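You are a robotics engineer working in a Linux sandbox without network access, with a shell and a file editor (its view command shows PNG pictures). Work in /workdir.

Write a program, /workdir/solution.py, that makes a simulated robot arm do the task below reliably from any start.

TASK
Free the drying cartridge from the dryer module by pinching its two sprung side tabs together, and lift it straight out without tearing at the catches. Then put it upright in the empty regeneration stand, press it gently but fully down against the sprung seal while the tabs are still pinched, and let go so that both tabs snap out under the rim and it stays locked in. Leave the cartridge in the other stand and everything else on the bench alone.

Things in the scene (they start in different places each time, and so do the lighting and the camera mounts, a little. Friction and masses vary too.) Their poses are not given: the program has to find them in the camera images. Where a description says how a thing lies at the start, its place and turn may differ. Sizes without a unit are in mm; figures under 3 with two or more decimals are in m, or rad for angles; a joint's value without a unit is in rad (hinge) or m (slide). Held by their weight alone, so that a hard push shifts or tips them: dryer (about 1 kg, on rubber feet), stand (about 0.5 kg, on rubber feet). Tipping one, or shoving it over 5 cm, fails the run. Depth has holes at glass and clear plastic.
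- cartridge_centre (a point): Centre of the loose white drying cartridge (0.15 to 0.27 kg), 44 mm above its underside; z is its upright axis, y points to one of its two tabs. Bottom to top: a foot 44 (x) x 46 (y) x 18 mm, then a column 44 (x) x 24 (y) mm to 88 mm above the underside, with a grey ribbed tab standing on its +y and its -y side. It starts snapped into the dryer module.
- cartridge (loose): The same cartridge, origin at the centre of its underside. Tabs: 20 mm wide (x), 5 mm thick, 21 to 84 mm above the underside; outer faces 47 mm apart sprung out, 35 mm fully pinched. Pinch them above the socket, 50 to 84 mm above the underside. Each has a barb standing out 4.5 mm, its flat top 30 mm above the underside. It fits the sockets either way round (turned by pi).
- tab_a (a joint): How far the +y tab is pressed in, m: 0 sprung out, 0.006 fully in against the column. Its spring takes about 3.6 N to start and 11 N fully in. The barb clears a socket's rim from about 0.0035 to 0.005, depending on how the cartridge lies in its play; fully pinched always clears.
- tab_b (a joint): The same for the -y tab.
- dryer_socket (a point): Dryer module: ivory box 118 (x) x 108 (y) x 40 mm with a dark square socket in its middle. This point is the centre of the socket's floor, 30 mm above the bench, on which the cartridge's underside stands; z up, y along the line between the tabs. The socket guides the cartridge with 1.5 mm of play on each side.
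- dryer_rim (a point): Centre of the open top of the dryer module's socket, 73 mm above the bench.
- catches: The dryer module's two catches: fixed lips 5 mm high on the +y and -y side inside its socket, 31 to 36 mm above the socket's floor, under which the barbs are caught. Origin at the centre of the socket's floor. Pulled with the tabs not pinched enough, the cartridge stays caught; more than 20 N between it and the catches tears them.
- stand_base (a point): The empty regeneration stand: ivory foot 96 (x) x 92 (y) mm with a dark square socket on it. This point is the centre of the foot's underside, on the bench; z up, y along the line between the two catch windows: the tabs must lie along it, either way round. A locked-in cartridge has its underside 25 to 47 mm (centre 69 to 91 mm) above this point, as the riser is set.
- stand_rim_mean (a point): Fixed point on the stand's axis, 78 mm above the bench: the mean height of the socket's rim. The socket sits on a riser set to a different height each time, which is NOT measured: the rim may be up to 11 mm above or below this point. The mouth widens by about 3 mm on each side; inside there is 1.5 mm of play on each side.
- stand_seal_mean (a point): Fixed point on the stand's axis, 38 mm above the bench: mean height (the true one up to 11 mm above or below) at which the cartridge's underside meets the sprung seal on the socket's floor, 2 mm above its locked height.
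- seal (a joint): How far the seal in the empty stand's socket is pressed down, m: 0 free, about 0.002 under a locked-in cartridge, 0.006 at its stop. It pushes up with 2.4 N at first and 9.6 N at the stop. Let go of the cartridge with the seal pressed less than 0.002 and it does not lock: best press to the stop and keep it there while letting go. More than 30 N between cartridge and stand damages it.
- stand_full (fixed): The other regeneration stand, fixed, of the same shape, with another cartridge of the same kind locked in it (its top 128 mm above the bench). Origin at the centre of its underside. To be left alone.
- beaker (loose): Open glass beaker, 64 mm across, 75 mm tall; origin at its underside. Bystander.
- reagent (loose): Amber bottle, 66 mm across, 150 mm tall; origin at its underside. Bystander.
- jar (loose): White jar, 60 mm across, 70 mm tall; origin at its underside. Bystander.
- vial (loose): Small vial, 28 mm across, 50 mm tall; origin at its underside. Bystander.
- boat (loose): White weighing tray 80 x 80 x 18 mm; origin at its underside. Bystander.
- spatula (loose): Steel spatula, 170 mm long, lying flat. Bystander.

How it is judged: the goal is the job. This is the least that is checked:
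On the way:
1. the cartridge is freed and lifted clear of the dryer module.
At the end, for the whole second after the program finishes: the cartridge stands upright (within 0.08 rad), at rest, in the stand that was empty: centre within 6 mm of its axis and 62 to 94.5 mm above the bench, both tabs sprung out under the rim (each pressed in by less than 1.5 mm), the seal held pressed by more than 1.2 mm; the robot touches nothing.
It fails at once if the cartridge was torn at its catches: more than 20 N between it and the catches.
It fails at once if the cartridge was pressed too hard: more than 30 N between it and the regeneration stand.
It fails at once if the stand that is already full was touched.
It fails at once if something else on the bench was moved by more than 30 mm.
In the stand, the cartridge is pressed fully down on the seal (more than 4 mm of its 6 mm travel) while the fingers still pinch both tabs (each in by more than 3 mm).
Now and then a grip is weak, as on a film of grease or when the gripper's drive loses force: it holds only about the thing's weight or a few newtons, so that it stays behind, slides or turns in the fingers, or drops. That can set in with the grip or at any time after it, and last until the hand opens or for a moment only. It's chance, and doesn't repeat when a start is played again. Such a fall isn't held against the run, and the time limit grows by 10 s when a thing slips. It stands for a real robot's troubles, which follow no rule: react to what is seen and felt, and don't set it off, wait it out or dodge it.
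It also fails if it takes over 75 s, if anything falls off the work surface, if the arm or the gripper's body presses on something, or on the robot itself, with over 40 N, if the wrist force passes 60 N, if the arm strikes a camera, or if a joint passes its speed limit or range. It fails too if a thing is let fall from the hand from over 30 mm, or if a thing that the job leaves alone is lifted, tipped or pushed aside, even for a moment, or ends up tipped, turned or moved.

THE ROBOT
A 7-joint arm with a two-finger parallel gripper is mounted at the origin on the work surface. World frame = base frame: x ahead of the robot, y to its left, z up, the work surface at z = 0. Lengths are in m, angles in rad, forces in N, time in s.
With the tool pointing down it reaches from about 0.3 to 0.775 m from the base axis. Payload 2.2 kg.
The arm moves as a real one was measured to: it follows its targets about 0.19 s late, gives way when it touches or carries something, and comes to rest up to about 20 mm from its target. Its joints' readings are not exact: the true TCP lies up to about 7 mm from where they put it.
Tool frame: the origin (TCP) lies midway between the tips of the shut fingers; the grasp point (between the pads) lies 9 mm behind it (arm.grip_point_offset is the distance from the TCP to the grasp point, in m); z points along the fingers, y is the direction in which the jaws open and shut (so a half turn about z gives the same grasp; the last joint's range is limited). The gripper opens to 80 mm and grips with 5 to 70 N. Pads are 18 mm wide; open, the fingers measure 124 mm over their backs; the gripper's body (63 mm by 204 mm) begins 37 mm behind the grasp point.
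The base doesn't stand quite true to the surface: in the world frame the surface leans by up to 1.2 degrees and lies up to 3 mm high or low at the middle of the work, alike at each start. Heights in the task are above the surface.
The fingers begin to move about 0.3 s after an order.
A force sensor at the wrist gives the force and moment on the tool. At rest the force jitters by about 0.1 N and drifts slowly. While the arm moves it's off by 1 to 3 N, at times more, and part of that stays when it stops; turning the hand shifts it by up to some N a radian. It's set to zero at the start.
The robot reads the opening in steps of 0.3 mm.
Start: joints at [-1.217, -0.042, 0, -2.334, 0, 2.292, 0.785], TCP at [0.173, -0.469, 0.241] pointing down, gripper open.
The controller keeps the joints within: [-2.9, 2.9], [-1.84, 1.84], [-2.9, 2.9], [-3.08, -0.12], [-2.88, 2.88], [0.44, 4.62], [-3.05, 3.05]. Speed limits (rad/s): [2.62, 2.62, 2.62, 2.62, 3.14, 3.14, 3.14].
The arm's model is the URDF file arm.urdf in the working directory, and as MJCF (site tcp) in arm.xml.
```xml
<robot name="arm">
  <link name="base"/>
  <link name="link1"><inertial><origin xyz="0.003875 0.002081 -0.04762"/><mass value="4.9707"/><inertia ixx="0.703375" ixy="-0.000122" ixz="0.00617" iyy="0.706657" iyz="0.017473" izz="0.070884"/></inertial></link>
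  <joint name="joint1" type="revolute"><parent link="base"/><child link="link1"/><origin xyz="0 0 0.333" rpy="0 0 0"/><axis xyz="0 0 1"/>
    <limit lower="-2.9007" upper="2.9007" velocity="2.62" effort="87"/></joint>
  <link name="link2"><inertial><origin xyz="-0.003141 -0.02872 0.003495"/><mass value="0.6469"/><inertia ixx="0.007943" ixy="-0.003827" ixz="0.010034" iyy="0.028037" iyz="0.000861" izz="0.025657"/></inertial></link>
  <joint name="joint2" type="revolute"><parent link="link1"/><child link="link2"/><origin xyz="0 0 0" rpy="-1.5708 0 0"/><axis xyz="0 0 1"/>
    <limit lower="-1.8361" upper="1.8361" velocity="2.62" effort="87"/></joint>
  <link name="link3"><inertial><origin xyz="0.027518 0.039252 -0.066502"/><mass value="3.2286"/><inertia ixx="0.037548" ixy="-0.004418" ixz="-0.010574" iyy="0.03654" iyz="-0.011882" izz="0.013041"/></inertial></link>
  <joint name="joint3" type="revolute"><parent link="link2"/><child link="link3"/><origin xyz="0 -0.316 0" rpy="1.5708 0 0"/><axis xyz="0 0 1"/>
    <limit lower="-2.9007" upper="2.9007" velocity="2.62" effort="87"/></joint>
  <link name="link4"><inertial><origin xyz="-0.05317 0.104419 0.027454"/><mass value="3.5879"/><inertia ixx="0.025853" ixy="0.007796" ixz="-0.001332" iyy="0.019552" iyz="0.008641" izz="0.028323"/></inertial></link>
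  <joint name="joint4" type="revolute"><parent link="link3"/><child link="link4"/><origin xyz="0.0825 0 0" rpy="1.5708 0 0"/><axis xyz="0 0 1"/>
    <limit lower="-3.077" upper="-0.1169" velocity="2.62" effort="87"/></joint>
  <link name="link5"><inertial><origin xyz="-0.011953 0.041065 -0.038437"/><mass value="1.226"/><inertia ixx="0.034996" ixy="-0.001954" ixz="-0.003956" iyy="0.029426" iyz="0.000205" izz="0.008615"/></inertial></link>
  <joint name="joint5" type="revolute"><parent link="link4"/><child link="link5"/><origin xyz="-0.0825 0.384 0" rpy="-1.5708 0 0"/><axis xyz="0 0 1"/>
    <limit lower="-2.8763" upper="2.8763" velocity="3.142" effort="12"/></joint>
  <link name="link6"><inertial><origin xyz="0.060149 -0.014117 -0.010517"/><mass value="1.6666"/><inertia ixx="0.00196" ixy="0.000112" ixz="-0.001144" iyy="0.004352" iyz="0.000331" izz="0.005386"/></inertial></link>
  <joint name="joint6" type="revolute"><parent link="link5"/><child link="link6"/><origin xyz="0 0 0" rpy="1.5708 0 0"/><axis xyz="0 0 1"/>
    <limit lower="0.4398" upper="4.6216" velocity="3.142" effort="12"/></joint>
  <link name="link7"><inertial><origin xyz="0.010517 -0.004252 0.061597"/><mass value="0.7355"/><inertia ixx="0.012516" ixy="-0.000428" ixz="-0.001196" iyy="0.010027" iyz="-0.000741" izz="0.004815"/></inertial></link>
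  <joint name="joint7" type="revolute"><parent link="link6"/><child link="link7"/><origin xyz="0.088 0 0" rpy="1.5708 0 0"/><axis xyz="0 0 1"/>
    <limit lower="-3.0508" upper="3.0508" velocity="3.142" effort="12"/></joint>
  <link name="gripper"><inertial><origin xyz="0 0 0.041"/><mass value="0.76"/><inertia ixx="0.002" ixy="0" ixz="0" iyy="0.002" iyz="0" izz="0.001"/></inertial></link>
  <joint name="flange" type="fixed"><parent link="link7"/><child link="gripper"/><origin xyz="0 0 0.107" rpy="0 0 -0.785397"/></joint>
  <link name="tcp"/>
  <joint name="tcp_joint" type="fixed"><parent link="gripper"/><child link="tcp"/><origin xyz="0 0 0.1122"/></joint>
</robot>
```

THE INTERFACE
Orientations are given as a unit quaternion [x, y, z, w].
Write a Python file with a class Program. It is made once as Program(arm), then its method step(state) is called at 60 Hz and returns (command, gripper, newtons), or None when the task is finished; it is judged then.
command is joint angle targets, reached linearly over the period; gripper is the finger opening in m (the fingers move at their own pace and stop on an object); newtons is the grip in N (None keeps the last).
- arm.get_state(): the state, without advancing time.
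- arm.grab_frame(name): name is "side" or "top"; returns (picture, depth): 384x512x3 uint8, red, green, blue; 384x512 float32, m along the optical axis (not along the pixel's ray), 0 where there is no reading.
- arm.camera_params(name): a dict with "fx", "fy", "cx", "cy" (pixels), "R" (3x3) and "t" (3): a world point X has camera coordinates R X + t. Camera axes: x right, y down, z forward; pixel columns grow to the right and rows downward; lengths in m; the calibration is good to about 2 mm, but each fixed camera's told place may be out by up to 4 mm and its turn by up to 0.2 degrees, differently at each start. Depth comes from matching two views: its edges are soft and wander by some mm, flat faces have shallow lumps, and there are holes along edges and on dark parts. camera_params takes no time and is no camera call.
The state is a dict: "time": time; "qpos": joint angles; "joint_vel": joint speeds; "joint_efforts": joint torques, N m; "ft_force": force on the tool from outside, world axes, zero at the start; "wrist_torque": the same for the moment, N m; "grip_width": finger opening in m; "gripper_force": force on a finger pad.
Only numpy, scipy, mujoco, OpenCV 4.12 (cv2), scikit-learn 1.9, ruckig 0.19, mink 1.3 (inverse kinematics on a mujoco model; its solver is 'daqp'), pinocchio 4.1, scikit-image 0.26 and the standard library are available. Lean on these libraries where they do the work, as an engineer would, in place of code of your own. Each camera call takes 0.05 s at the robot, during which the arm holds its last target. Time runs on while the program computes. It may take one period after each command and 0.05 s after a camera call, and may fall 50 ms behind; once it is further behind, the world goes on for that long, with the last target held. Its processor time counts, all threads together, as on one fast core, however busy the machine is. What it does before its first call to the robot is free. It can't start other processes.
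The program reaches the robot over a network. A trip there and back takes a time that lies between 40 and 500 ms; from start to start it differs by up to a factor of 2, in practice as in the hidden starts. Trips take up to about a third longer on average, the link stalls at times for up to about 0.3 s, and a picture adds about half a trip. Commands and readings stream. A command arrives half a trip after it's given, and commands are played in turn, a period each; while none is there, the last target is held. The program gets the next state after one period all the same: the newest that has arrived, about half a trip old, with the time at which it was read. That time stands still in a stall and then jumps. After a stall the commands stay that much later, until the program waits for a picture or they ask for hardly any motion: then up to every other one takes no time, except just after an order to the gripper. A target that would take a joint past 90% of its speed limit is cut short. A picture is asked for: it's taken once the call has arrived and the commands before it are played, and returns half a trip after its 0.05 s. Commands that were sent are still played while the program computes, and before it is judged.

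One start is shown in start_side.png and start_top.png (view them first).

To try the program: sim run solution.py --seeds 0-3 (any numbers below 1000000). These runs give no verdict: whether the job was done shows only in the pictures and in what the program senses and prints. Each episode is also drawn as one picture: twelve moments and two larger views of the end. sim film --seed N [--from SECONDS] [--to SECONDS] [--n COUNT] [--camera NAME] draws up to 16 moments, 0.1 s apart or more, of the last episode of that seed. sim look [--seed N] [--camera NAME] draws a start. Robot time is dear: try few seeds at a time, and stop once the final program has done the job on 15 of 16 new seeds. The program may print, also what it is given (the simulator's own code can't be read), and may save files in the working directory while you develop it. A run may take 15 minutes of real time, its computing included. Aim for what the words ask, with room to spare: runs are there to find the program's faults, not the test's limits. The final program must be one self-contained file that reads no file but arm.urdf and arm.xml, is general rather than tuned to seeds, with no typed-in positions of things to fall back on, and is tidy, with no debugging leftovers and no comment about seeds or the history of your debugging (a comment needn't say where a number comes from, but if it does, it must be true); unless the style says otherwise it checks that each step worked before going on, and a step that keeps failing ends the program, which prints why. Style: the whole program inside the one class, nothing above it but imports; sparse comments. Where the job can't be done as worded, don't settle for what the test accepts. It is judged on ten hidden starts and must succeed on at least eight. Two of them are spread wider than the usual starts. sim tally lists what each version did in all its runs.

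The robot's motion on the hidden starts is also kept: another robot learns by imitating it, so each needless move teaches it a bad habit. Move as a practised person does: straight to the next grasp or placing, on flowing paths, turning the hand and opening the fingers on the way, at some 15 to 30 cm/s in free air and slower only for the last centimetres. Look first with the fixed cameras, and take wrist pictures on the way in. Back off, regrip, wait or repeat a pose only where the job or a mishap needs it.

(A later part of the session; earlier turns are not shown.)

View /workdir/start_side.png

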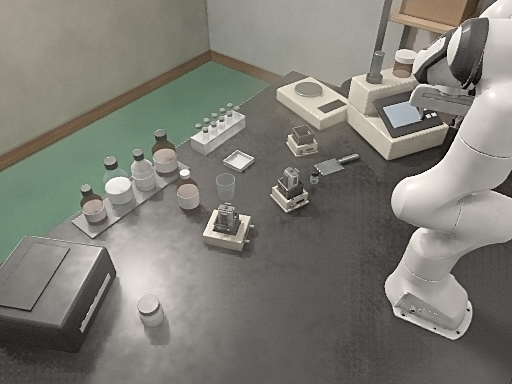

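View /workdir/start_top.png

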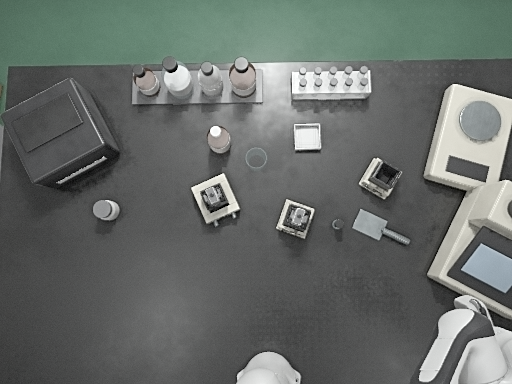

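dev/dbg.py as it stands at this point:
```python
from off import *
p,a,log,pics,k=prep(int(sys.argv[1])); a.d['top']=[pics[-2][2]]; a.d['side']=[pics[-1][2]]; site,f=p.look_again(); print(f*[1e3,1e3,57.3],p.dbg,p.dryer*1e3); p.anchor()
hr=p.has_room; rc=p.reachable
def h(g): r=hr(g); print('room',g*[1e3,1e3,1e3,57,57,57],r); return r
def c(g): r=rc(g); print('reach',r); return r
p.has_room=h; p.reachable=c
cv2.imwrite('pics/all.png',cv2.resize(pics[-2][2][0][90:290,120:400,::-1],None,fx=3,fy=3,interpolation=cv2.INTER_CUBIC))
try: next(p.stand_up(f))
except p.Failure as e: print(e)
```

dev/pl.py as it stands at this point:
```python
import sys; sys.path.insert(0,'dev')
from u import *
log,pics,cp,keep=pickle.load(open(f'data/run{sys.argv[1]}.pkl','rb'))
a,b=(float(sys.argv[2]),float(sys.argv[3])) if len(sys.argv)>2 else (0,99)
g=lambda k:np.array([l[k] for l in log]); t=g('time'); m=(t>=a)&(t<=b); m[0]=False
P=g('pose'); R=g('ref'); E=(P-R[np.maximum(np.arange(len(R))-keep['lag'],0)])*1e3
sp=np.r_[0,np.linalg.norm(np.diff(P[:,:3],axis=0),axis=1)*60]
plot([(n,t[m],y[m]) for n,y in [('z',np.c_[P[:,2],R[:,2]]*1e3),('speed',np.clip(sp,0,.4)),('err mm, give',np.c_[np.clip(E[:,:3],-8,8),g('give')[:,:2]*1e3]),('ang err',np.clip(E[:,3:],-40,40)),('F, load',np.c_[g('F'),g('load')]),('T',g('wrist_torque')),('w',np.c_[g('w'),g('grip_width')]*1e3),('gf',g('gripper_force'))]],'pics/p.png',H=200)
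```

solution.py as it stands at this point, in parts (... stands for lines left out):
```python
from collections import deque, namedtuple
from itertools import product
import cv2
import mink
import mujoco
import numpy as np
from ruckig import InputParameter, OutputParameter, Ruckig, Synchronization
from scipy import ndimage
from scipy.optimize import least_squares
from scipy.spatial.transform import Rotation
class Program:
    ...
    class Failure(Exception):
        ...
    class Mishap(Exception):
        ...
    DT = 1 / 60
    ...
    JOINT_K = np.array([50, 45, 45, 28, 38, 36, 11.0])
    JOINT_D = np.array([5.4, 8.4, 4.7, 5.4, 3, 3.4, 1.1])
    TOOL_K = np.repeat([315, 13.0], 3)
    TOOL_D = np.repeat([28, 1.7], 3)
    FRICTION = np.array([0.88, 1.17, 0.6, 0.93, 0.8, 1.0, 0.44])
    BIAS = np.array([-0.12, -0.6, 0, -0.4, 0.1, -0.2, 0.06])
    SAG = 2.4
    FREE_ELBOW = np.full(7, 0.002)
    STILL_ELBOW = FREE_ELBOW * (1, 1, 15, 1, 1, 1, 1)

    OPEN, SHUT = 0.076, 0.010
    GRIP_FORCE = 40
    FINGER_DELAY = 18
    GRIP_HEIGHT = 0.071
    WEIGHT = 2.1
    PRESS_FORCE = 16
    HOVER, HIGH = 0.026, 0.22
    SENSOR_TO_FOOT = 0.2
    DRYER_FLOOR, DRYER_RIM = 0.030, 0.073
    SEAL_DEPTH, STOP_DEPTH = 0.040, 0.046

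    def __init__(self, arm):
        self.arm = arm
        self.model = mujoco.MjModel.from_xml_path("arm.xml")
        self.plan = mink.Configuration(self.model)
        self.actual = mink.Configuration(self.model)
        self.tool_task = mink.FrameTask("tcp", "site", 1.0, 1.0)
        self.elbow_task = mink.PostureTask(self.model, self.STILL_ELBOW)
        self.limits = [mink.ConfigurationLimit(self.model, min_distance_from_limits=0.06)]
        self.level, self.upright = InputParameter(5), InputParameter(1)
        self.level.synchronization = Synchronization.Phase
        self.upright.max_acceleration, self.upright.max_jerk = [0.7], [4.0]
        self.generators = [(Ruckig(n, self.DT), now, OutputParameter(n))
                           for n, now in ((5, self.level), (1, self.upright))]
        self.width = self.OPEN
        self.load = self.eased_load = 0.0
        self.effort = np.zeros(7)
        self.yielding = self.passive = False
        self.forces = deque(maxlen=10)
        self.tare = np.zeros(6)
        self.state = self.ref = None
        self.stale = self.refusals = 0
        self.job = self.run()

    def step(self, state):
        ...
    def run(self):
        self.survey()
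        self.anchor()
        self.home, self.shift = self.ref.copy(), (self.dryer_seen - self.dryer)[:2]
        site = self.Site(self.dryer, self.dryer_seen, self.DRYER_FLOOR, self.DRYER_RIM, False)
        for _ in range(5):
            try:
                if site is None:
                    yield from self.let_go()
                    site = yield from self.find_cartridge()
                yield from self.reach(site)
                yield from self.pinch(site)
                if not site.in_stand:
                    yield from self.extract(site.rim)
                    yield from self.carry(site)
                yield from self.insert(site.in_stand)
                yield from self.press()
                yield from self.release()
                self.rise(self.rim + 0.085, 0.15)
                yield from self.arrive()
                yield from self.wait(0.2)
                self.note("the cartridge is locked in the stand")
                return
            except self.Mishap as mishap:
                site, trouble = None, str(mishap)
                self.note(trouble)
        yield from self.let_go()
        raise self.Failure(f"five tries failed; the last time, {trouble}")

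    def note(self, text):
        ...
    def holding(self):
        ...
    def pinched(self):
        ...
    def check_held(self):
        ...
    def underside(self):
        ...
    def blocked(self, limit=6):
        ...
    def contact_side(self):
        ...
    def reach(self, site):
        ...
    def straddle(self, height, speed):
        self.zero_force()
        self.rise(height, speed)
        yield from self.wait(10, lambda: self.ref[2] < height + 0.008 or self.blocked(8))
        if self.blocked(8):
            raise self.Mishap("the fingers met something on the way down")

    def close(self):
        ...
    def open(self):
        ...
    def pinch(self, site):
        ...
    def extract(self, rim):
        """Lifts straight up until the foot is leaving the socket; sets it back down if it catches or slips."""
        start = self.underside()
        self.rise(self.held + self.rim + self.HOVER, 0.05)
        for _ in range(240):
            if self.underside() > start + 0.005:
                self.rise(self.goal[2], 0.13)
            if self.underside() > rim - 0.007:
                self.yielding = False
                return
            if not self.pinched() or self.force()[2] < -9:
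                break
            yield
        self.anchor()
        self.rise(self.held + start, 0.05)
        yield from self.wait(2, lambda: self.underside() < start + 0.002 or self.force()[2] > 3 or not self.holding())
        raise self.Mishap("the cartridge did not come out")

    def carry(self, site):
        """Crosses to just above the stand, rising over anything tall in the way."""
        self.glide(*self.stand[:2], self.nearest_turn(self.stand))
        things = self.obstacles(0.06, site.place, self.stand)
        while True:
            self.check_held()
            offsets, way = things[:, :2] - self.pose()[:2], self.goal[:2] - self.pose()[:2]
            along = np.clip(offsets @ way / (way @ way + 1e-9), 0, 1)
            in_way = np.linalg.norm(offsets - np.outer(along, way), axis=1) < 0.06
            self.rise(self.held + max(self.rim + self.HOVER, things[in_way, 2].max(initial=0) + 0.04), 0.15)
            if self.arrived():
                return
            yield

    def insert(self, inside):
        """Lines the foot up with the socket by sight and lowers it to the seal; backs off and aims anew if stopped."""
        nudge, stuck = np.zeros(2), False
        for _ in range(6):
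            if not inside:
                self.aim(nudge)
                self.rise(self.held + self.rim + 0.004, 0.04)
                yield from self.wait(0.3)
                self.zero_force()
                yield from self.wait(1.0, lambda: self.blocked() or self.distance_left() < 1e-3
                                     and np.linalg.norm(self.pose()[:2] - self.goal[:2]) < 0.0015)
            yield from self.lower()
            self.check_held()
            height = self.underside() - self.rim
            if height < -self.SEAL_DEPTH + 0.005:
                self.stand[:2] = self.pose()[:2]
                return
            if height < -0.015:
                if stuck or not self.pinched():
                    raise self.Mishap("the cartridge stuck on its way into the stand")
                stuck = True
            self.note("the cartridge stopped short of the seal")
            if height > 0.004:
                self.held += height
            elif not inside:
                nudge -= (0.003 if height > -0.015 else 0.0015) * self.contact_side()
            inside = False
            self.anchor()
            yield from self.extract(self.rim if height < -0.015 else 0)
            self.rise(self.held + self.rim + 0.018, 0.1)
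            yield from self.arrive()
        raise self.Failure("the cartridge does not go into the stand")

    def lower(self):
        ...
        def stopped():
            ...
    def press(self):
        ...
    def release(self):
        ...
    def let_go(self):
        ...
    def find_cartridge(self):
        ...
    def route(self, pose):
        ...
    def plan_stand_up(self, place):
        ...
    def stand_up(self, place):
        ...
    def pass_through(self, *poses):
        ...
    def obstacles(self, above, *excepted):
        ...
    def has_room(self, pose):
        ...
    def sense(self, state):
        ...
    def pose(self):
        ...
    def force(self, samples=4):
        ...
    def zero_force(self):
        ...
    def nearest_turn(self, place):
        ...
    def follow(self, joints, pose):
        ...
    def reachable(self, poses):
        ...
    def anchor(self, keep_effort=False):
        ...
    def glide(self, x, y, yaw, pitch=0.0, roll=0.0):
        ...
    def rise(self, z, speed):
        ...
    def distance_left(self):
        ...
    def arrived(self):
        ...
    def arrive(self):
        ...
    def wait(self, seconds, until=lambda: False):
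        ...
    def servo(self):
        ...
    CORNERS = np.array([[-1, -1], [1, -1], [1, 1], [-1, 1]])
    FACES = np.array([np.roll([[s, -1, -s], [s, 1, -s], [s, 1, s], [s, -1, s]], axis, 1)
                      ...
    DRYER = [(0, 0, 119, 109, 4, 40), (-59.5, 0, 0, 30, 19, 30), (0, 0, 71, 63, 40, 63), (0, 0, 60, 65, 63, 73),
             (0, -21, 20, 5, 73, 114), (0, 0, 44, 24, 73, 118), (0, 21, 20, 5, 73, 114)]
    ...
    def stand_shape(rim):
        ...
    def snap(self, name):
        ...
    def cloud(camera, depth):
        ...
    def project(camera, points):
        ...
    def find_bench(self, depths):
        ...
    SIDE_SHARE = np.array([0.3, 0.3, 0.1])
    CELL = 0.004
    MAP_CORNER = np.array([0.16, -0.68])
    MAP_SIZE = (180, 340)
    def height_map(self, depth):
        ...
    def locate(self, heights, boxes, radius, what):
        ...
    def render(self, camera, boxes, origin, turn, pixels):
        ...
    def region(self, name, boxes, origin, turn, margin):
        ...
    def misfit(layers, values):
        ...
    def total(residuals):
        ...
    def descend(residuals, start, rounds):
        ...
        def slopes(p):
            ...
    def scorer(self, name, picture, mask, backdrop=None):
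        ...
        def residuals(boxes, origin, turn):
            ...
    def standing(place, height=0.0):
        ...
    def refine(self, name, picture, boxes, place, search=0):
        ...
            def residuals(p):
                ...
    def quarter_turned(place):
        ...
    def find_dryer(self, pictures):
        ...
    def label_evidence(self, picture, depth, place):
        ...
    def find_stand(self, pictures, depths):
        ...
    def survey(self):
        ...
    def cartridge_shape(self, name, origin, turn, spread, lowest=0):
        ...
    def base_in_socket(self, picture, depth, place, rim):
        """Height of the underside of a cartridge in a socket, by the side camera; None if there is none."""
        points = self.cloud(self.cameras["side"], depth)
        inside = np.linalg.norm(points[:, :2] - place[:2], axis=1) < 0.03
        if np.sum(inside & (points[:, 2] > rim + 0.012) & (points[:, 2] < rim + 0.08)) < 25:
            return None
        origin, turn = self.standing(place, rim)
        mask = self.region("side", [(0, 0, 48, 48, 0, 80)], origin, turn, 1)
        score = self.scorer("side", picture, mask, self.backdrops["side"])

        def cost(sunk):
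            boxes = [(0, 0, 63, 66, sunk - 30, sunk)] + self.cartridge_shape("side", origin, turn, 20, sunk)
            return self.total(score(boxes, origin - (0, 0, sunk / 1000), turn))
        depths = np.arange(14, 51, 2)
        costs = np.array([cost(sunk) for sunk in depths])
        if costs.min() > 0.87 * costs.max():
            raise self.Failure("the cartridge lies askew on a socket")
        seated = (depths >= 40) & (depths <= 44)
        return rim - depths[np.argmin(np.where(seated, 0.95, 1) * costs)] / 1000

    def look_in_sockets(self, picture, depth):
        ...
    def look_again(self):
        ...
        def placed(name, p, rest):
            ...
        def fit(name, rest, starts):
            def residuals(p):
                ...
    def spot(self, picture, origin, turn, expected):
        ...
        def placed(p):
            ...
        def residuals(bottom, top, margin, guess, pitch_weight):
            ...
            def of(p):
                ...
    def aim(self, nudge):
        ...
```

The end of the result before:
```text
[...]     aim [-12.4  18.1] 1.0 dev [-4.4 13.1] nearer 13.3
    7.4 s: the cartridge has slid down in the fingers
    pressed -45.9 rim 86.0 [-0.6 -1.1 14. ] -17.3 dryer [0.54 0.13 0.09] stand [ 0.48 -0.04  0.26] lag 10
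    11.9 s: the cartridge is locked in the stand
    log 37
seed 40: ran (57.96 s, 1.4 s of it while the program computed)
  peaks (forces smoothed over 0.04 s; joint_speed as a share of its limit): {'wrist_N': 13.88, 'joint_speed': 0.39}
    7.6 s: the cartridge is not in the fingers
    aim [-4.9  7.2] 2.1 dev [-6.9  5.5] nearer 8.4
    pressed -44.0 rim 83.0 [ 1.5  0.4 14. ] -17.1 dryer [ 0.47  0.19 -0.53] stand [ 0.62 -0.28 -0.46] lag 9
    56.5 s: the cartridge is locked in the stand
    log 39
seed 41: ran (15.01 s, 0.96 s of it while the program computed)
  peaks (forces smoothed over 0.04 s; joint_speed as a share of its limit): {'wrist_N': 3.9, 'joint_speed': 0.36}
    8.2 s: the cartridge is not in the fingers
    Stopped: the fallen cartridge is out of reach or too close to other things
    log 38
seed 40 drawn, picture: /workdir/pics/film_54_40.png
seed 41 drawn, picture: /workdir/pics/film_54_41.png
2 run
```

```bash
cd /workdir; python dev/dbg.py 38 | cut -c1-250 | tail -22; cp pics/all.png pics/a1.png; python dev/pl.py 35 5 22
```

View /workdir/pics/a1.png

View /workdir/pics/p.png

```text
room [612.1 139.4  25.  197.  -28.5   0. ] False
room [333.5 182.2  64.   51.3  61.    0. ] True
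room [ 612.1  139.4   25.  -161.2  -28.5    0. ] False
room [333.5 182.2  64.  176.7 -61.    0. ] True
room [612.1 139.4  25.  376.1  28.5   0. ] False
room [333.5 182.2  64.  176.7 -45.1   0. ] True
room [612.1 139.4  25.   17.9  44.5   0. ] False
room [333.5 182.2  64.   51.3  45.1   0. ] True
room [612.1 139.4  25.  197.  -44.5   0. ] False
room [333.5 182.2  64.   51.3  45.1   0. ] True
room [ 612.1  139.4   25.  -161.2  -44.5    0. ] False
room [333.5 182.2  64.  176.7 -45.1   0. ] True
room [612.1 139.4  25.  376.1  44.5   0. ] False
room [333.5 182.2  25.  114.    0.    0. ] True
room [612.1 139.4  25.   17.9   0.    0. ] False
room [333.5 182.2  25.  114.    0.    0. ] True
room [612.1 139.4  25.  197.    0.    0. ] False
room [333.5 182.2  25.  114.    0.    0. ] True
room [ 612.1  139.4   25.  -161.2   -0.     0. ] False
room [333.5 182.2  25.  114.    0.    0. ] True
room [612.1 139.4  25.  376.1   0.    0. ] False
the fallen cartridge is out of reach or too close to other things
```

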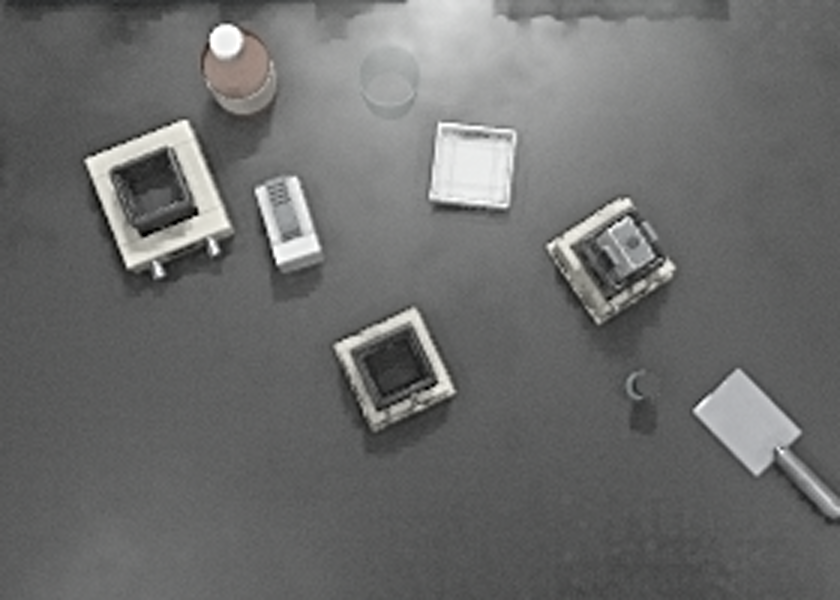

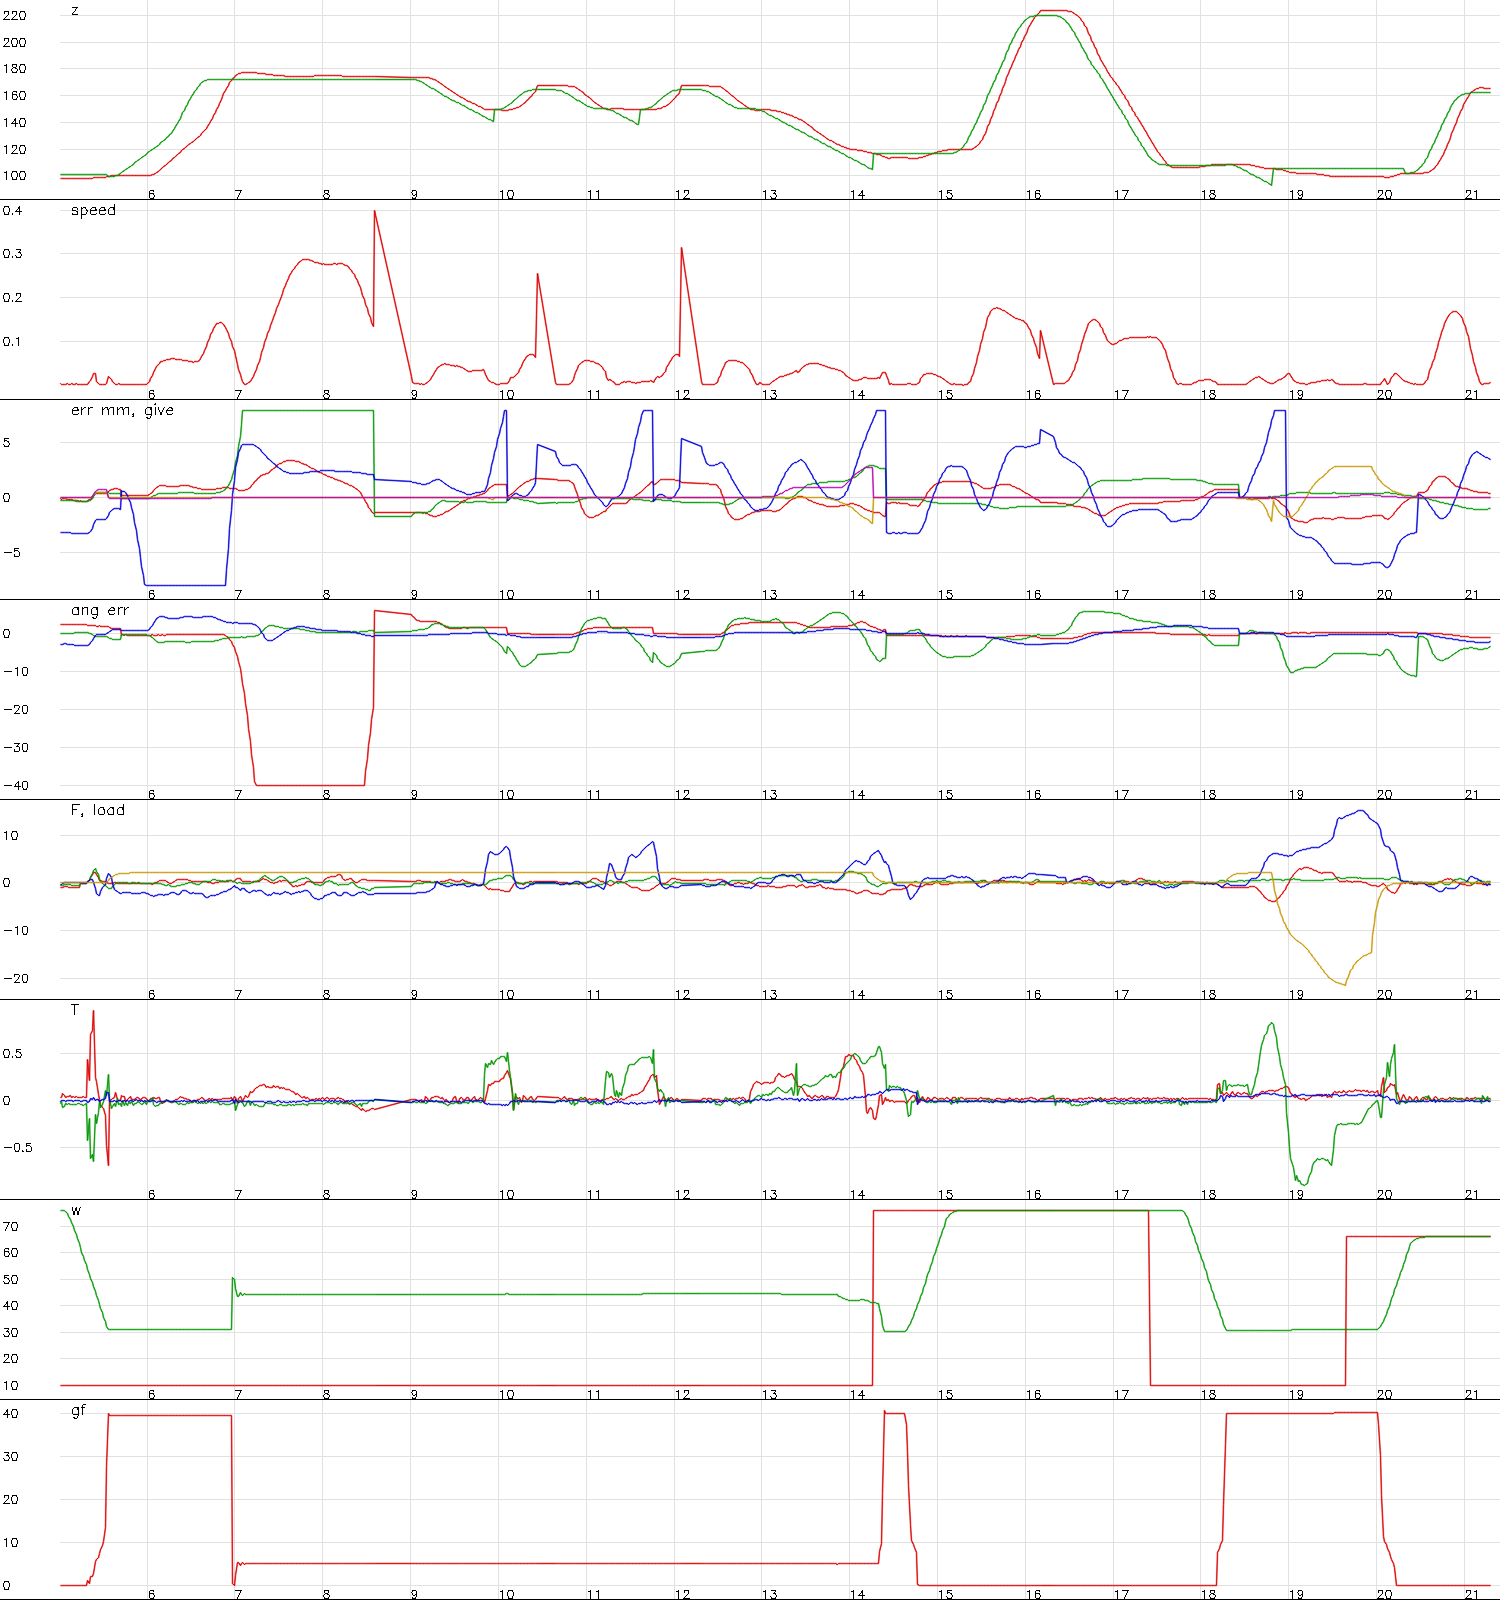

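```bash
cd /workdir; python - <<'E'
import re
s=open('solution.py').read()
s=s.replace('''            if height > 0.004:
                self.held += height
            elif not inside:
                nudge -= (0.003 if height > -0.015 else 0.0015) * self.contact_side()
''','''            # Meeting the rim early means that the cartridge hangs lower than was thought.
            self.held += max(height, 0)
            if not inside:
                nudge -= np.interp(height, (-0.02, -0.01, 0, 0.003), (0.0015, 0.003, 0.003, 0)) * self.contact_side()
''')
s=s.replace('''        self.rise(self.held + self.rim + self.HOVER, 0.05)
''','''        self.rise(self.held + self.CRUISE, 0.05)
''')
s=s.replace("            if self.underside() > rim - 0.007:\n","            if self.ref[2] - self.held > rim - 0.007 and self.underside() > start + 0.012:\n")
s=s.replace('''            yield from self.extract(self.rim if height < -0.015 else 0)
''','''            if height < -0.015:
                yield from self.extract(self.rim)
            self.yielding = False
''')
s=s.replace('''            self.rise(self.held + max(self.rim + self.HOVER, things[in_way, 2].max(initial=0) + 0.04), 0.15)
''','''            height = max(self.CRUISE if self.distance_left() > 0.08 else self.rim + self.HOVER,
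                         things[in_way, 2].max(initial=0) + 0.04)
            self.rise(self.held + height, np.clip(4 * abs(self.held + height - self.ref[2]), 0.05, 0.15))
''')
s=s.replace("HOVER, HIGH = 0.026, 0.22","HOVER, CRUISE, HIGH = 0.026, 0.125, 0.22")
s=s.replace('''        if costs.min() > 0.87 * costs.max():
            raise self.Failure("the cartridge lies askew on a socket")
''','')
s=s.replace('''        if self.blocked(8):
            raise self.Mishap("the fingers met something on the way down")
''','''        if self.blocked(8):
            self.bumps += 1
            raise self.Mishap("the fingers met something on the way down")
''')
s=s.replace("self.stale = self.refusals = 0","self.stale = self.refusals = self.bumps = 0")
s=s.replace('''                self.note(trouble)
        yield from self.let_go()
        raise self.Failure(f"five tries failed; the last time, {trouble}")''','''                self.note(trouble)
                if self.bumps > 1:
                    break
        yield from self.let_go()
        raise self.Failure(f"the job keeps failing; the last time, {trouble}")''')
s=re.sub(r"\n +self\.dbg2? \+?= .*","",s); s=re.sub(r'\n +print\("aim".*',"",s)
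open('solution.py','w').write(s)
E
cat solution.py; awk 'length>120' solution.py
```

```text
from collections import deque, namedtuple
from itertools import product

import cv2
import mink
import mujoco
import numpy as np
from ruckig import InputParameter, OutputParameter, Ruckig, Synchronization
from scipy import ndimage
from scipy.optimize import least_squares
from scipy.spatial.transform import Rotation


class Program:
    """Moves the drying cartridge from the dryer into the empty stand.

    Poses are (x, y, z, yaw, pitch, roll) in the bench frame, whose z = 0 is the bench.
    Shapes are boxes (x, y, size x, size y, bottom, top) in mm, listed bottom up.
    """

    class Failure(Exception):
        """The job can't go on."""

    class Mishap(Exception):
        """The cartridge has to be let go, found and gripped again."""

    # Where the cartridge stands: x, y and yaw for the arm and as the side camera has them, the heights
    # of its underside and of the rim that it has to clear, and whether it only needs pressing home.
    Site = namedtuple("Site", "place seen base rim in_stand")

    DT = 1 / 60

    # The arm's servo and friction, estimated from its free motion.
    JOINT_K = np.array([50, 45, 45, 28, 38, 36, 11.0])
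    JOINT_D = np.array([5.4, 8.4, 4.7, 5.4, 3, 3.4, 1.1])
    TOOL_K = np.repeat([315, 13.0], 3)
    TOOL_D = np.repeat([28, 1.7], 3)
    FRICTION = np.array([0.88, 1.17, 0.6, 0.93, 0.8, 1.0, 0.44])
    BIAS = np.array([-0.12, -0.6, 0, -0.4, 0.1, -0.2, 0.06])
    SAG = 2.4
    FREE_ELBOW = np.full(7, 0.002)
    STILL_ELBOW = FREE_ELBOW * (1, 1, 15, 1, 1, 1, 1)

    OPEN, SHUT = 0.076, 0.010
    GRIP_FORCE = 40
    FINGER_DELAY = 18
    GRIP_HEIGHT = 0.071
    WEIGHT = 2.1
    PRESS_FORCE = 16
    HOVER, CRUISE, HIGH = 0.026, 0.125, 0.22
    SENSOR_TO_FOOT = 0.2
    DRYER_FLOOR, DRYER_RIM = 0.030, 0.073
    SEAL_DEPTH, STOP_DEPTH = 0.040, 0.046

    def __init__(self, arm):
        self.arm = arm
        self.model = mujoco.MjModel.from_xml_path("arm.xml")
        self.plan = mink.Configuration(self.model)
        self.actual = mink.Configuration(self.model)
        self.tool_task = mink.FrameTask("tcp", "site", 1.0, 1.0)
        self.elbow_task = mink.PostureTask(self.model, self.STILL_ELBOW)
        self.limits = [mink.ConfigurationLimit(self.model, min_distance_from_limits=0.06)]
        self.level, self.upright = InputParameter(5), InputParameter(1)
        self.level.synchronization = Synchronization.Phase
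        self.upright.max_acceleration, self.upright.max_jerk = [0.7], [4.0]
        self.generators = [(Ruckig(n, self.DT), now, OutputParameter(n))
                           for n, now in ((5, self.level), (1, self.upright))]
        self.width = self.OPEN
        self.load = self.eased_load = 0.0
        self.effort = np.zeros(7)
        self.yielding = self.passive = False
        self.forces = deque(maxlen=10)
        self.tare = np.zeros(6)
        self.state = self.ref = None
        self.stale = self.refusals = self.bumps = 0
        self.job = self.run()

    def step(self, state):
        self.stale = self.stale + 1 if self.state and state["time"] <= self.state["time"] else 0
        self.sense(state)
        # While feeling its way, the hand does not advance on readings that have stopped coming.
        if self.stale > 1 and self.yielding and not self.passive:
            return self.order
        try:
            next(self.job)
            self.order = self.servo(), self.width, self.GRIP_FORCE
        except StopIteration:
            return None
        except self.Failure as why:
            print("Stopped:", why)
            return None
        return self.order

    # ---- the job

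    def run(self):
        self.survey()
        self.anchor()
        self.home, self.shift = self.ref.copy(), (self.dryer_seen - self.dryer)[:2]
        site = self.Site(self.dryer, self.dryer_seen, self.DRYER_FLOOR, self.DRYER_RIM, False)
        for _ in range(5):
            try:
                if site is None:
                    yield from self.let_go()
                    site = yield from self.find_cartridge()
                yield from self.reach(site)
                yield from self.pinch(site)
                if not site.in_stand:
                    yield from self.extract(site.rim)
                    yield from self.carry(site)
                yield from self.insert(site.in_stand)
                yield from self.press()
                yield from self.release()
                self.rise(self.rim + 0.085, 0.15)
                yield from self.arrive()
                yield from self.wait(0.2)
                self.note("the cartridge is locked in the stand")
                return
            except self.Mishap as mishap:
                site, trouble = None, str(mishap)
                self.note(trouble)
                if self.bumps > 1:
                    break
        yield from self.let_go()
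        raise self.Failure(f"the job keeps failing; the last time, {trouble}")

    def note(self, text):
        print(f"{self.state['time']:.1f} s: {text}")

    def holding(self):
        return self.state["grip_width"] > 0.017

    def pinched(self):
        return 0.027 < self.state["grip_width"] < 0.036 and self.state["gripper_force"] > 11

    def check_held(self):
        if not self.holding():
            raise self.Mishap("the cartridge is not in the fingers")

    def underside(self):
        return self.pose()[2] - self.held

    def blocked(self, limit=6):
        return self.force()[2] > limit and self.force(10)[2] > 0.75 * limit

    def contact_side(self):
        """Direction, from the cartridge's axis, in which its foot bears on something."""
        wrench = self.force(6)
        moment = wrench[3:] - np.cross((0, 0, -self.SENSOR_TO_FOOT), wrench[:3])
        return np.array([-moment[1], moment[0]]) / (np.linalg.norm(moment[:2]) + 1e-6)

    def reach(self, site):
        """Brings the open fingers down around the tabs of the upright cartridge."""
        self.glide(*site.place[:2], self.nearest_turn(site.place))
        self.rise(0.18, np.clip(0.3 * abs(self.ref[2] - 0.18) / (self.distance_left() + 0.05), 0.02, 0.15))
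        yield from self.wait(10, lambda: self.distance_left() < 0.05)
        self.rise(max(site.base, self.DRYER_FLOOR) + 0.108, 0.15)
        yield from self.wait(10, lambda: self.distance_left() < 0.006 and abs(self.ref[3] - self.goal[3]) < 0.03)
        yield from self.straddle(site.base + self.GRIP_HEIGHT, 0.11)

    def straddle(self, height, speed):
        self.zero_force()
        self.rise(height, speed)
        yield from self.wait(10, lambda: self.ref[2] < height + 0.008 or self.blocked(8))
        if self.blocked(8):
            self.bumps += 1
            raise self.Mishap("the fingers met something on the way down")

    def close(self):
        """Shuts the fingers, letting the arm be drawn to the middle of what they meet."""
        self.width = self.SHUT
        yield from self.wait(1.5, lambda: self.state["grip_width"] < 0.062)
        self.zero_force()
        self.passive = self.yielding = True
        firm = yield from self.wait(0.9, lambda: self.state["gripper_force"] > 0.9 * self.GRIP_FORCE)
        self.anchor()
        self.passive = False
        self.check_held()
        return firm

    def open(self):
        self.width = self.OPEN
        if not (yield from self.wait(2, lambda: self.state["grip_width"] > self.OPEN - 0.004)):
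            raise self.Failure("the fingers do not open")

    def pinch(self, site):
        for _ in range(3):
            if (yield from self.close()) and self.pinched():
                self.held = self.pose()[2] - site.base
                self.shift = site.seen[:2] - self.pose()[:2]
                self.load = self.WEIGHT
                return
            self.note("the tabs are not pinched in")
            wrong_sides = site.base == 0 and self.state["gripper_force"] > 0.9 * self.GRIP_FORCE
            yield from self.open()
            if wrong_sides:
                yield from self.let_go()
                site.place[2] += np.pi / 2
                yield from self.reach(site)
        raise self.Mishap("the tabs would not pinch in")

    def extract(self, rim):
        """Lifts straight up until the foot is leaving the socket; sets it back down if it catches or slips."""
        start = self.underside()
        self.rise(self.held + self.CRUISE, 0.05)
        for _ in range(240):
            if self.underside() > start + 0.005:
                self.rise(self.goal[2], 0.13)
            if self.ref[2] - self.held > rim - 0.007 and self.underside() > start + 0.012:
                self.yielding = False
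                return
            if not self.pinched() or self.force()[2] < -9:
                break
            yield
        self.anchor()
        self.rise(self.held + start, 0.05)
        yield from self.wait(2, lambda: self.underside() < start + 0.002 or self.force()[2] > 3 or not self.holding())
        raise self.Mishap("the cartridge did not come out")

    def carry(self, site):
        """Crosses to just above the stand, rising over anything tall in the way."""
        self.glide(*self.stand[:2], self.nearest_turn(self.stand))
        things = self.obstacles(0.06, site.place, self.stand)
        while True:
            self.check_held()
            offsets, way = things[:, :2] - self.pose()[:2], self.goal[:2] - self.pose()[:2]
            along = np.clip(offsets @ way / (way @ way + 1e-9), 0, 1)
            in_way = np.linalg.norm(offsets - np.outer(along, way), axis=1) < 0.06
            height = max(self.CRUISE if self.distance_left() > 0.08 else self.rim + self.HOVER,
                         things[in_way, 2].max(initial=0) + 0.04)
            self.rise(self.held + height, np.clip(4 * abs(self.held + height - self.ref[2]), 0.05, 0.15))
            if self.arrived():
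                return
            yield

    def insert(self, inside):
        """Lines the foot up with the socket by sight and lowers it to the seal; backs off and aims anew if stopped."""
        nudge, stuck = np.zeros(2), False
        for _ in range(6):
            if not inside:
                self.aim(nudge)
                self.rise(self.held + self.rim + 0.004, 0.04)
                yield from self.wait(0.3)
                self.zero_force()
                yield from self.wait(1.0, lambda: self.blocked() or self.distance_left() < 1e-3
                                     and np.linalg.norm(self.pose()[:2] - self.goal[:2]) < 0.0015)
            yield from self.lower()
            self.check_held()
            height = self.underside() - self.rim
            if height < -self.SEAL_DEPTH + 0.005:
                self.stand[:2] = self.pose()[:2]
                return
            if height < -0.015:
                if stuck or not self.pinched():
                    raise self.Mishap("the cartridge stuck on its way into the stand")
                stuck = True
            self.note("the cartridge stopped short of the seal")
            # Meeting the rim early means that the cartridge hangs lower than was thought.
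            self.held += max(height, 0)
            if not inside:
                nudge -= np.interp(height, (-0.02, -0.01, 0, 0.003), (0.0015, 0.003, 0.003, 0)) * self.contact_side()
            inside = False
            self.anchor()
            if height < -0.015:
                yield from self.extract(self.rim)
            self.yielding = False
            self.rise(self.held + self.rim + 0.018, 0.1)
            yield from self.arrive()
        raise self.Failure("the cartridge does not go into the stand")

    def lower(self):
        """Goes down until the cartridge bears on something, pushing a little harder past the socket's inner edges."""
        def stopped():
            height = self.underside() - self.rim
            firm = self.pinched() and -self.SEAL_DEPTH + 0.005 < height < -0.004
            return self.blocked(10 if firm else 6) or height < -self.STOP_DEPTH - 0.008 or not self.holding()

        self.yielding = True
        self.rise(self.held + self.rim - self.STOP_DEPTH - 0.025, 0.035)
        yield from self.wait(4, stopped)

    def press(self):
        """Builds the force up until the seal is at its stop, with the tabs still pinched."""
        stop = self.rim - self.STOP_DEPTH
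        depths = deque(maxlen=10)
        self.anchor(keep_effort=True)
        self.passive = True
        self.load = self.WEIGHT - self.PRESS_FORCE
        for tick in range(180):
            if not self.pinched() or self.underside() < stop - 0.008:
                raise self.Mishap("the grip slipped in the stand")
            if not self.stale:
                if tick > 18:
                    self.load = max(self.load - 0.055 * (self.PRESS_FORCE - self.force()[2]), -22)
                depths.append(self.underside())
                if self.force(10)[2] > self.PRESS_FORCE - 2.5 and len(depths) == 10 and np.ptp(depths) < 3e-4:
                    if self.underside() < stop + 0.007:
                        return
                    break
            yield
        raise self.Mishap("the cartridge did not go down to the seal's stop")

    def release(self):
        """Opens the fingers under load, and feels whether the tabs follow them all the way out."""
        self.width = 0.066
        self.load = max(self.load, self.WEIGHT - self.PRESS_FORCE)
        springs = []
        for tick in range(120):
            if tick == self.FINGER_DELAY:
                self.load, self.yielding = 0.0, False
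            width = self.state["grip_width"]
            if 0.041 < width < 0.046:
                springs.append(self.state["gripper_force"] / np.interp(width, (0.035, 0.047), (11, 3.6)))
            if width > 0.056:
                break
            yield
        else:
            raise self.Failure("the fingers do not open")
        self.anchor()
        self.passive = False
        if springs and np.median(springs) < 0.7:
            self.refusals += 1
            raise self.Mishap("the tabs did not snap out")

    # ---- after a mishap

    def let_go(self):
        drift = np.array(self.level.current_velocity)
        if np.linalg.norm(drift[:2]) > 0.03:
            self.glide(*(np.delete(self.ref, 2) + 0.4 * drift))
        else:
            self.anchor()
        self.passive = self.yielding = False
        self.load = 0.0
        yield from self.open()
        self.rise(self.HIGH, 0.15)
        yield from self.arrive()

    def find_cartridge(self):
        """Looks in both sockets, then on the bench, and stands the cartridge up if it lies there."""
        if site := self.look_in_sockets(*self.snap("side")):
            return site
        yield from self.pass_through(self.home)
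        yield from self.arrive()
        site, lying = self.look_again()
        self.elbow_task.set_cost(self.FREE_ELBOW)
        for _ in range(2):
            if not site:
                site, lying = yield from self.stand_up(lying)
        self.elbow_task.set_cost(self.STILL_ELBOW)
        if not site:
            raise self.Failure("there is no room to stand the cartridge up")
< truncated lines 353-681 >
...ayers * weights
            shades = np.linalg.solve(weighted @ layers.T + 0.05 * np.eye(len(layers)), weighted @ values + 0.025)
            rest = (values - np.float32(shades) @ layers) / 0.12
            weights = 1 / (1 + rest ** 2)
        return np.sign(rest) * np.sqrt(np.log1p(rest ** 2))

    @staticmethod
    def total(residuals):
        return residuals @ residuals

    @staticmethod
    def descend(residuals, start, rounds):
        """Least squares over parameters in mm and degrees."""
        def slopes(p):
            here = residuals(p)
            return np.array([(residuals(p + 0.4 * step) - here) / 0.4 for step in np.eye(len(p))], float).T
        fit = least_squares(lambda p: np.float64(residuals(p)), start, slopes, max_nfev=rounds, ftol=2e-3)
        return fit.x

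    def scorer(self, name, picture, mask, backdrop=None):
        """A function that gives the residuals of a placed shape against the masked part of a picture."""
        pixels = np.float32(np.argwhere(mask)[:, ::-1])
        scale = np.percentile(picture[mask], 93)
        values, behind = picture[mask] / scale, None if backdrop is None else backdrop[mask] / scale

        def residuals(boxes, origin, turn):
            layers = self.render(self.cameras[name], boxes, origin, turn, pixels)
            return self.misfit(layers if behind is None else np.vstack([layers, layers[0] * behind]), values)
        return residuals

    @staticmethod
    def standing(place, height=0.0):
        return np.r_[place[:2], height], Rotation.from_euler("z", place[2]).as_matrix()

    def refine(self, name, picture, boxes, place, search=0):
        """Fits x, y and yaw of an upright thing to one picture, starting from the best of a few shifts (mm)."""
        units = np.array([0.001, 0.001, np.pi / 180])
        for margin, shifts in ((5, {-search, 0, search}), (3, {0})):
            score = self.scorer(name, picture, self.region(name, boxes, *self.standing(place), margin))

            def residuals(p):
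                return score(boxes, *self.standing(place + p * units))
            start = min((np.array([x, y, 0.0]) for x, y in product(shifts, shifts)), key=lambda p: self.total(residuals(p)))
            place = place + self.descend(residuals, start, 6) * units
        return place

    @staticmethod
    def quarter_turned(place):
        """The other yaw that a square outline allows, with the front still on the robot's side."""
        return place - (0, 0, np.copysign(np.pi / 2, place[2]))

    def find_dryer(self, pictures):
        rough = self.locate(self.heights, self.DRYER, 21, "dryer")
        score = self.scorer("top", pictures["top"], self.region("top", self.DRYER, *self.standing(rough), 6))
        fits = [self.refine("top", pictures["top"], self.DRYER, start)
                for start in (rough, self.quarter_turned(rough))]
        top = min(fits, key=lambda place: self.total(score(self.DRYER, *self.standing(place))))
        self.dryer_seen = self.refine("side", pictures["side"], self.DRYER, top, 7)
        self.dryer = top + self.SIDE_SHARE * (self.dryer_seen - top)
        self.side_offset = (self.dryer_seen - top)[:2]

    def label_evidence(self, picture, depth, place):
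        """Positive if the stand's dark front label shows where this pose would have it, zero if hidden."""
        origin, turn = self.standing(place)
        camera = self.cameras["side"]
        eye = turn.T @ (camera["eye"] - origin)
        if -eye[0] < 0.28 * np.hypot(*eye[:2]):
            return 0.0
        label, plain = (np.array([(-42.5, y, z) for y in range(-22, -1, 4) for z in rows]) @ turn.T / 1000 + origin
                        for rows in ((18, 21), (8, 32)))
        at_label, at_plain = (self.project(camera, points).T[::-1] for points in (label, plain))
        ranges = ndimage.map_coordinates(depth, at_label, order=0)
        if np.mean((ranges > 0) & (ranges < (label @ camera["R"].T + camera["t"])[:, 2] - 0.04)) > 0.5:
            return 0.0
        dark, light = (ndimage.map_coordinates(picture, at, order=1).mean() for at in (at_label, at_plain))
        return 0.73 - dark / light

    def find_stand(self, pictures, depths):
        rough = self.locate(self.heights, self.stand_shape(78)[:-1] + [(0, 0, 44, 44, 0, 38)], 17, "empty stand")
        points = self.cloud(self.cameras["top"], depths["top"])
        out = np.abs((points - np.r_[rough[:2], 0]) @ self.standing(rough)[1])[:, :2].max(axis=1)
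        bench = np.median(points[(out > 0.06) & (out < 0.1) & (points[:, 2] < 0.015), 2])
        # Soft depth edges make the thin rim read about 14 mm low.
        guess = np.clip(1000 * (np.percentile(points[out < 0.04, 2], 90) - bench) + 14, 67, 89)
        top = self.refine("top", pictures["top"], self.stand_shape(guess), rough)
        side = self.refine("side", pictures["side"], self.stand_shape(guess), top + np.r_[self.side_offset, 0])
        first, other = (self.label_evidence(pictures["side"], depths["side"], place) - 0.4 * max(abs(place[2]) - 0.6, 0)
                        for place in (side, self.quarter_turned(side)))
        if other > first:
            side = self.quarter_turned(side)
            top = self.refine("top", pictures["top"], self.stand_shape(guess), np.r_[top[:2], side[2]])
        score = self.scorer("side", pictures["side"], self.region("side", self.stand_shape(90), *self.standing(side), 2))
        rim = min(np.arange(65, 92), key=lambda rim: (
            self.total(score(self.stand_shape(rim), *self.standing(side))) + 0.3 * (rim - guess) ** 2))
        self.stand_seen = self.refine("side", pictures["side"], self.stand_shape(rim), side)
        self.stand = top + self.SIDE_SHARE * (self.stand_seen - top)
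        self.rim = rim / 1000

    def survey(self):
        pictures, depths = {}, {}
        for name in ("top", "side"):
            asked = self.state["time"]
            pictures[name], depths[name] = self.snap(name)
        self.lag = int(np.clip((self.state["time"] - asked) / self.DT + 1.5, 6, 40))
        self.find_bench(depths)
        self.heights = self.height_map(depths["top"])
        self.find_dryer(pictures)
        self.find_stand(pictures, depths)
        self.backdrops = {}
        for name, place in (("top", self.dryer), ("side", self.dryer_seen)):
            cartridge = self.region(name, [(0, 0, 44, 47, 73, 118)], *self.standing(place), 1)
            self.backdrops[name] = np.where(cartridge, np.percentile(pictures[name][cartridge], 10), pictures[name])

    def cartridge_shape(self, name, origin, turn, spread, lowest=0):
        """The cartridge above a given level, ordered for a camera; `spread` is each tab's distance from the axis."""
        eye = turn.T @ (self.cameras[name]["eye"] - origin)
        near = np.copysign(spread, eye[1])
        foot = [(0, 0, 44, 46, lowest, 18)] if lowest < 18 else []
        upper = [(0, -near, 20, 5, max(21, lowest), 84), (0, 0, 44, 24, max(18, lowest), 88),
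                 (np.copysign(22, eye[0]), 0, 0, 13, max(50, lowest), 78), (0, near, 20, 5, max(21, lowest), 84)]
        return foot + upper if eye[2] > 0.018 else upper + foot

    def base_in_socket(self, picture, depth, place, rim):
        """Height of the underside of a cartridge in a socket, by the side camera; None if there is none."""
        points = self.cloud(self.cameras["side"], depth)
        inside = np.linalg.norm(points[:, :2] - place[:2], axis=1) < 0.03
        if np.sum(inside & (points[:, 2] > rim + 0.012) & (points[:, 2] < rim + 0.08)) < 25:
            return None
        origin, turn = self.standing(place, rim)
        mask = self.region("side", [(0, 0, 48, 48, 0, 80)], origin, turn, 1)
        score = self.scorer("side", picture, mask, self.backdrops["side"])

        def cost(sunk):
            boxes = [(0, 0, 63, 66, sunk - 30, sunk)] + self.cartridge_shape("side", origin, turn, 20, sunk)
            return self.total(score(boxes, origin - (0, 0, sunk / 1000), turn))
        depths = np.arange(14, 51, 2)
        costs = np.array([cost(sunk) for sunk in depths])
        seated = (depths >= 40) & (depths <= 44)
        return rim - depths[np.argmin(np.where(seated, 0.95, 1) * costs)] / 1000

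    def look_in_sockets(self, picture, depth):
        base = self.base_in_socket(picture, depth, self.stand_seen, self.rim)
        if base is not None:
            site = self.Site(self.stand.copy(), self.stand_seen, base, self.rim, True)
            if self.refusals < 2:
                return site
            self.note("the catch windows must be on the stand's other two sides")
            self.stand, self.stand_seen = self.quarter_turned(self.stand), self.quarter_turned(self.stand_seen)
            self.refusals = 0
            return site._replace(in_stand=False)
        base = self.base_in_socket(picture, depth, self.dryer_seen, self.DRYER_RIM)
        if base is not None:
            base = base if base > self.DRYER_FLOOR + 0.006 else self.DRYER_FLOOR
            return self.Site(self.dryer, self.dryer_seen, base, self.DRYER_RIM, False)
        return None

    def look_again(self):
        """Finds the loose cartridge with the arm out of the way: its site if upright, else its centre and heading."""
        (top, top_depth), (side, side_depth) = self.snap("top"), self.snap("side")
        stand = self.stand_shape(1000 * self.rim)
        self.stand_seen = self.refine("side", side, stand, self.stand_seen, 7)
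        self.stand = self.refine("top", top, stand, self.stand, 7)
        if site := self.look_in_sockets(side, side_depth):
            return site, None
        heights = self.height_map(top_depth)
        risen = (heights - self.heights > 0.02) & (heights < 0.11)
        blobs, count = ndimage.label(ndimage.binary_opening(risen, np.ones((7, 7))))
        if not count:
            raise self.Failure("the cartridge is nowhere in sight")
        blob = blobs == 1 + np.argmax(np.bincount(blobs.ravel())[1:])
        centre = np.argwhere(blob).mean(axis=0) * self.CELL + self.MAP_CORNER
        upright = np.percentile(heights[blob], 90) > 0.068
        rests = [(0.044, 0, 0)] if upright else [(0.022, 90, 0), (0.026, 94, 90)]

        def placed(name, p, rest):
            turn = Rotation.from_euler("ZYZ", (p[2], *rest[1:]), degrees=True).as_matrix()
            origin = np.r_[centre + p[:2] / 1000, rest[0]] - 0.044 * turn[:, 2]
            return self.cartridge_shape(name, origin, turn, 21), origin, turn

        scores = {}
        for name, picture in (("top", top), ("side", side)):
            mask = self.region(name, [(0, 0, 105, 105, 0, 90 if upright else 50)], *self.standing([*centre, 0]), 1)
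            scores[name] = self.scorer(name, picture, mask, self.backdrops[name])

        def fit(name, rest, starts):
            def residuals(p):
                return scores[name](*placed(name, p, rest))
            best = self.descend(residuals, min(starts, key=lambda p: self.total(residuals(p))), 8)
            return best, self.total(residuals(best))

        fits = []
        for rest, quarter in product(rests, range(-180, 180, 90)):
            found, cost = fit("top", rest, [np.array([0.0, 0, quarter + yaw]) for yaw in range(0, 90, 15)])
            fits.append((cost, rest, found))
        both = []
        for cost, rest, found in sorted(fits, key=lambda entry: entry[0])[:4]:
            seen, side_cost = fit("side", rest, [found + np.r_[1000 * self.side_offset, 0]])
            both.append((cost + side_cost, found, seen))
        _, found, seen = min(both, key=lambda entry: entry[0])
        place, seen = (np.r_[centre + p[:2] / 1000, np.radians(p[2])] for p in (found, seen))
        if not upright:
            return None, place
        if not self.has_room(np.r_[place[:2], self.GRIP_HEIGHT, place[2], 0, 0]):
            raise self.Failure("the fallen cartridge stands too close to other things")
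        return self.Site(place, seen, 0.0, 0.085, False), None

    def spot(self, picture, origin, turn, expected):
        """Fits the held cartridge in a side picture: its shift in x and y, and its pitch in the fingers."""
        boxes = self.cartridge_shape("side", origin, turn, 15)
        hand = [(0, 0, 50, 204, 99, 170), (0, 27, 22, 18, 58, 110), (0, -27, 22, 18, 58, 110)]
        eye = self.cameras["side"]["eye"] - origin
        toward = eye[:2] / np.linalg.norm(eye[:2])

        def placed(p):
            return origin + np.r_[p[:2], 0] / 1000, turn @ Rotation.from_euler("Y", p[2], degrees=True).as_matrix()

        def residuals(bottom, top, margin, guess, pitch_weight):
            mask = self.region("side", [(0, 0, 44, 46, bottom, 18), (0, 0, 44, 24, 0, top)], *placed(guess), margin)
            for part in hand:
                mask &= ~self.region("side", [part], *placed(guess), 1)
            score = self.scorer("side", picture, mask, self.backdrops["side"])

            def of(p):
                nearer = (p[:2] - 1000 * expected) @ toward
                surprise = np.sign(nearer) * np.sqrt(45 * np.log1p(nearer ** 2 / 30))
                return np.r_[score(boxes, *placed(p)), surprise, pitch_weight * p[2]]
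            return of

        # A cartridge that has slid down in the fingers looks nearer to the camera.
        starts = [np.r_[1000 * expected + a * toward + b * toward[::-1] * (1, -1), 0]
                  for a, b in product(range(-6, 37, 6), range(-12, 13, 6))]
        coarse = residuals(-24, 35, 5, np.r_[1000 * expected, 0], 5)
        found = self.descend(coarse, min(starts, key=lambda p: self.total(coarse(p))), 4)
        found = self.descend(residuals(0, 80, 3, found, 0.3), found, 8)
        if abs(found[2]) < 4:
            found = self.descend(residuals(0, 50, 3, found, 10), found * (1, 1, 0), 6)
        return found[:2] / 1000, np.radians(found[2])

    def aim(self, nudge):
        """Sets the goal that puts the held cartridge upright over the socket."""
        picture, _ = self.snap("side")
        self.check_held()
        pose = self.pose()
        turn = Rotation.from_euler("ZYX", pose[3:]).as_matrix()
        origin = pose[:3] - self.held * turn[:, 2]
        eye = self.cameras["side"]["eye"] - origin
        toward = eye[:2] / np.linalg.norm(eye[:2])
        shift, pitch = self.spot(picture, origin, turn, self.shift)
        nearer = (shift - self.shift) @ toward
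        if nearer > 0.010:
            self.note("the cartridge has slid down in the fingers")
            shift -= nearer * toward
            self.held += nearer * eye[2] / np.linalg.norm(eye[:2])
        swing = -self.held * np.sin(pitch) * turn[:2, 0]
        self.glide(*(self.stand_seen[:2] - shift + swing + nudge), self.nearest_turn(self.stand), -pitch)
            start = min((np.array([x, y, 0.0]) for x, y in product(shifts, shifts)), key=lambda p: self.total(residuals(p)))
        score = self.scorer("side", pictures["side"], self.region("side", self.stand_shape(90), *self.standing(side), 2))
```

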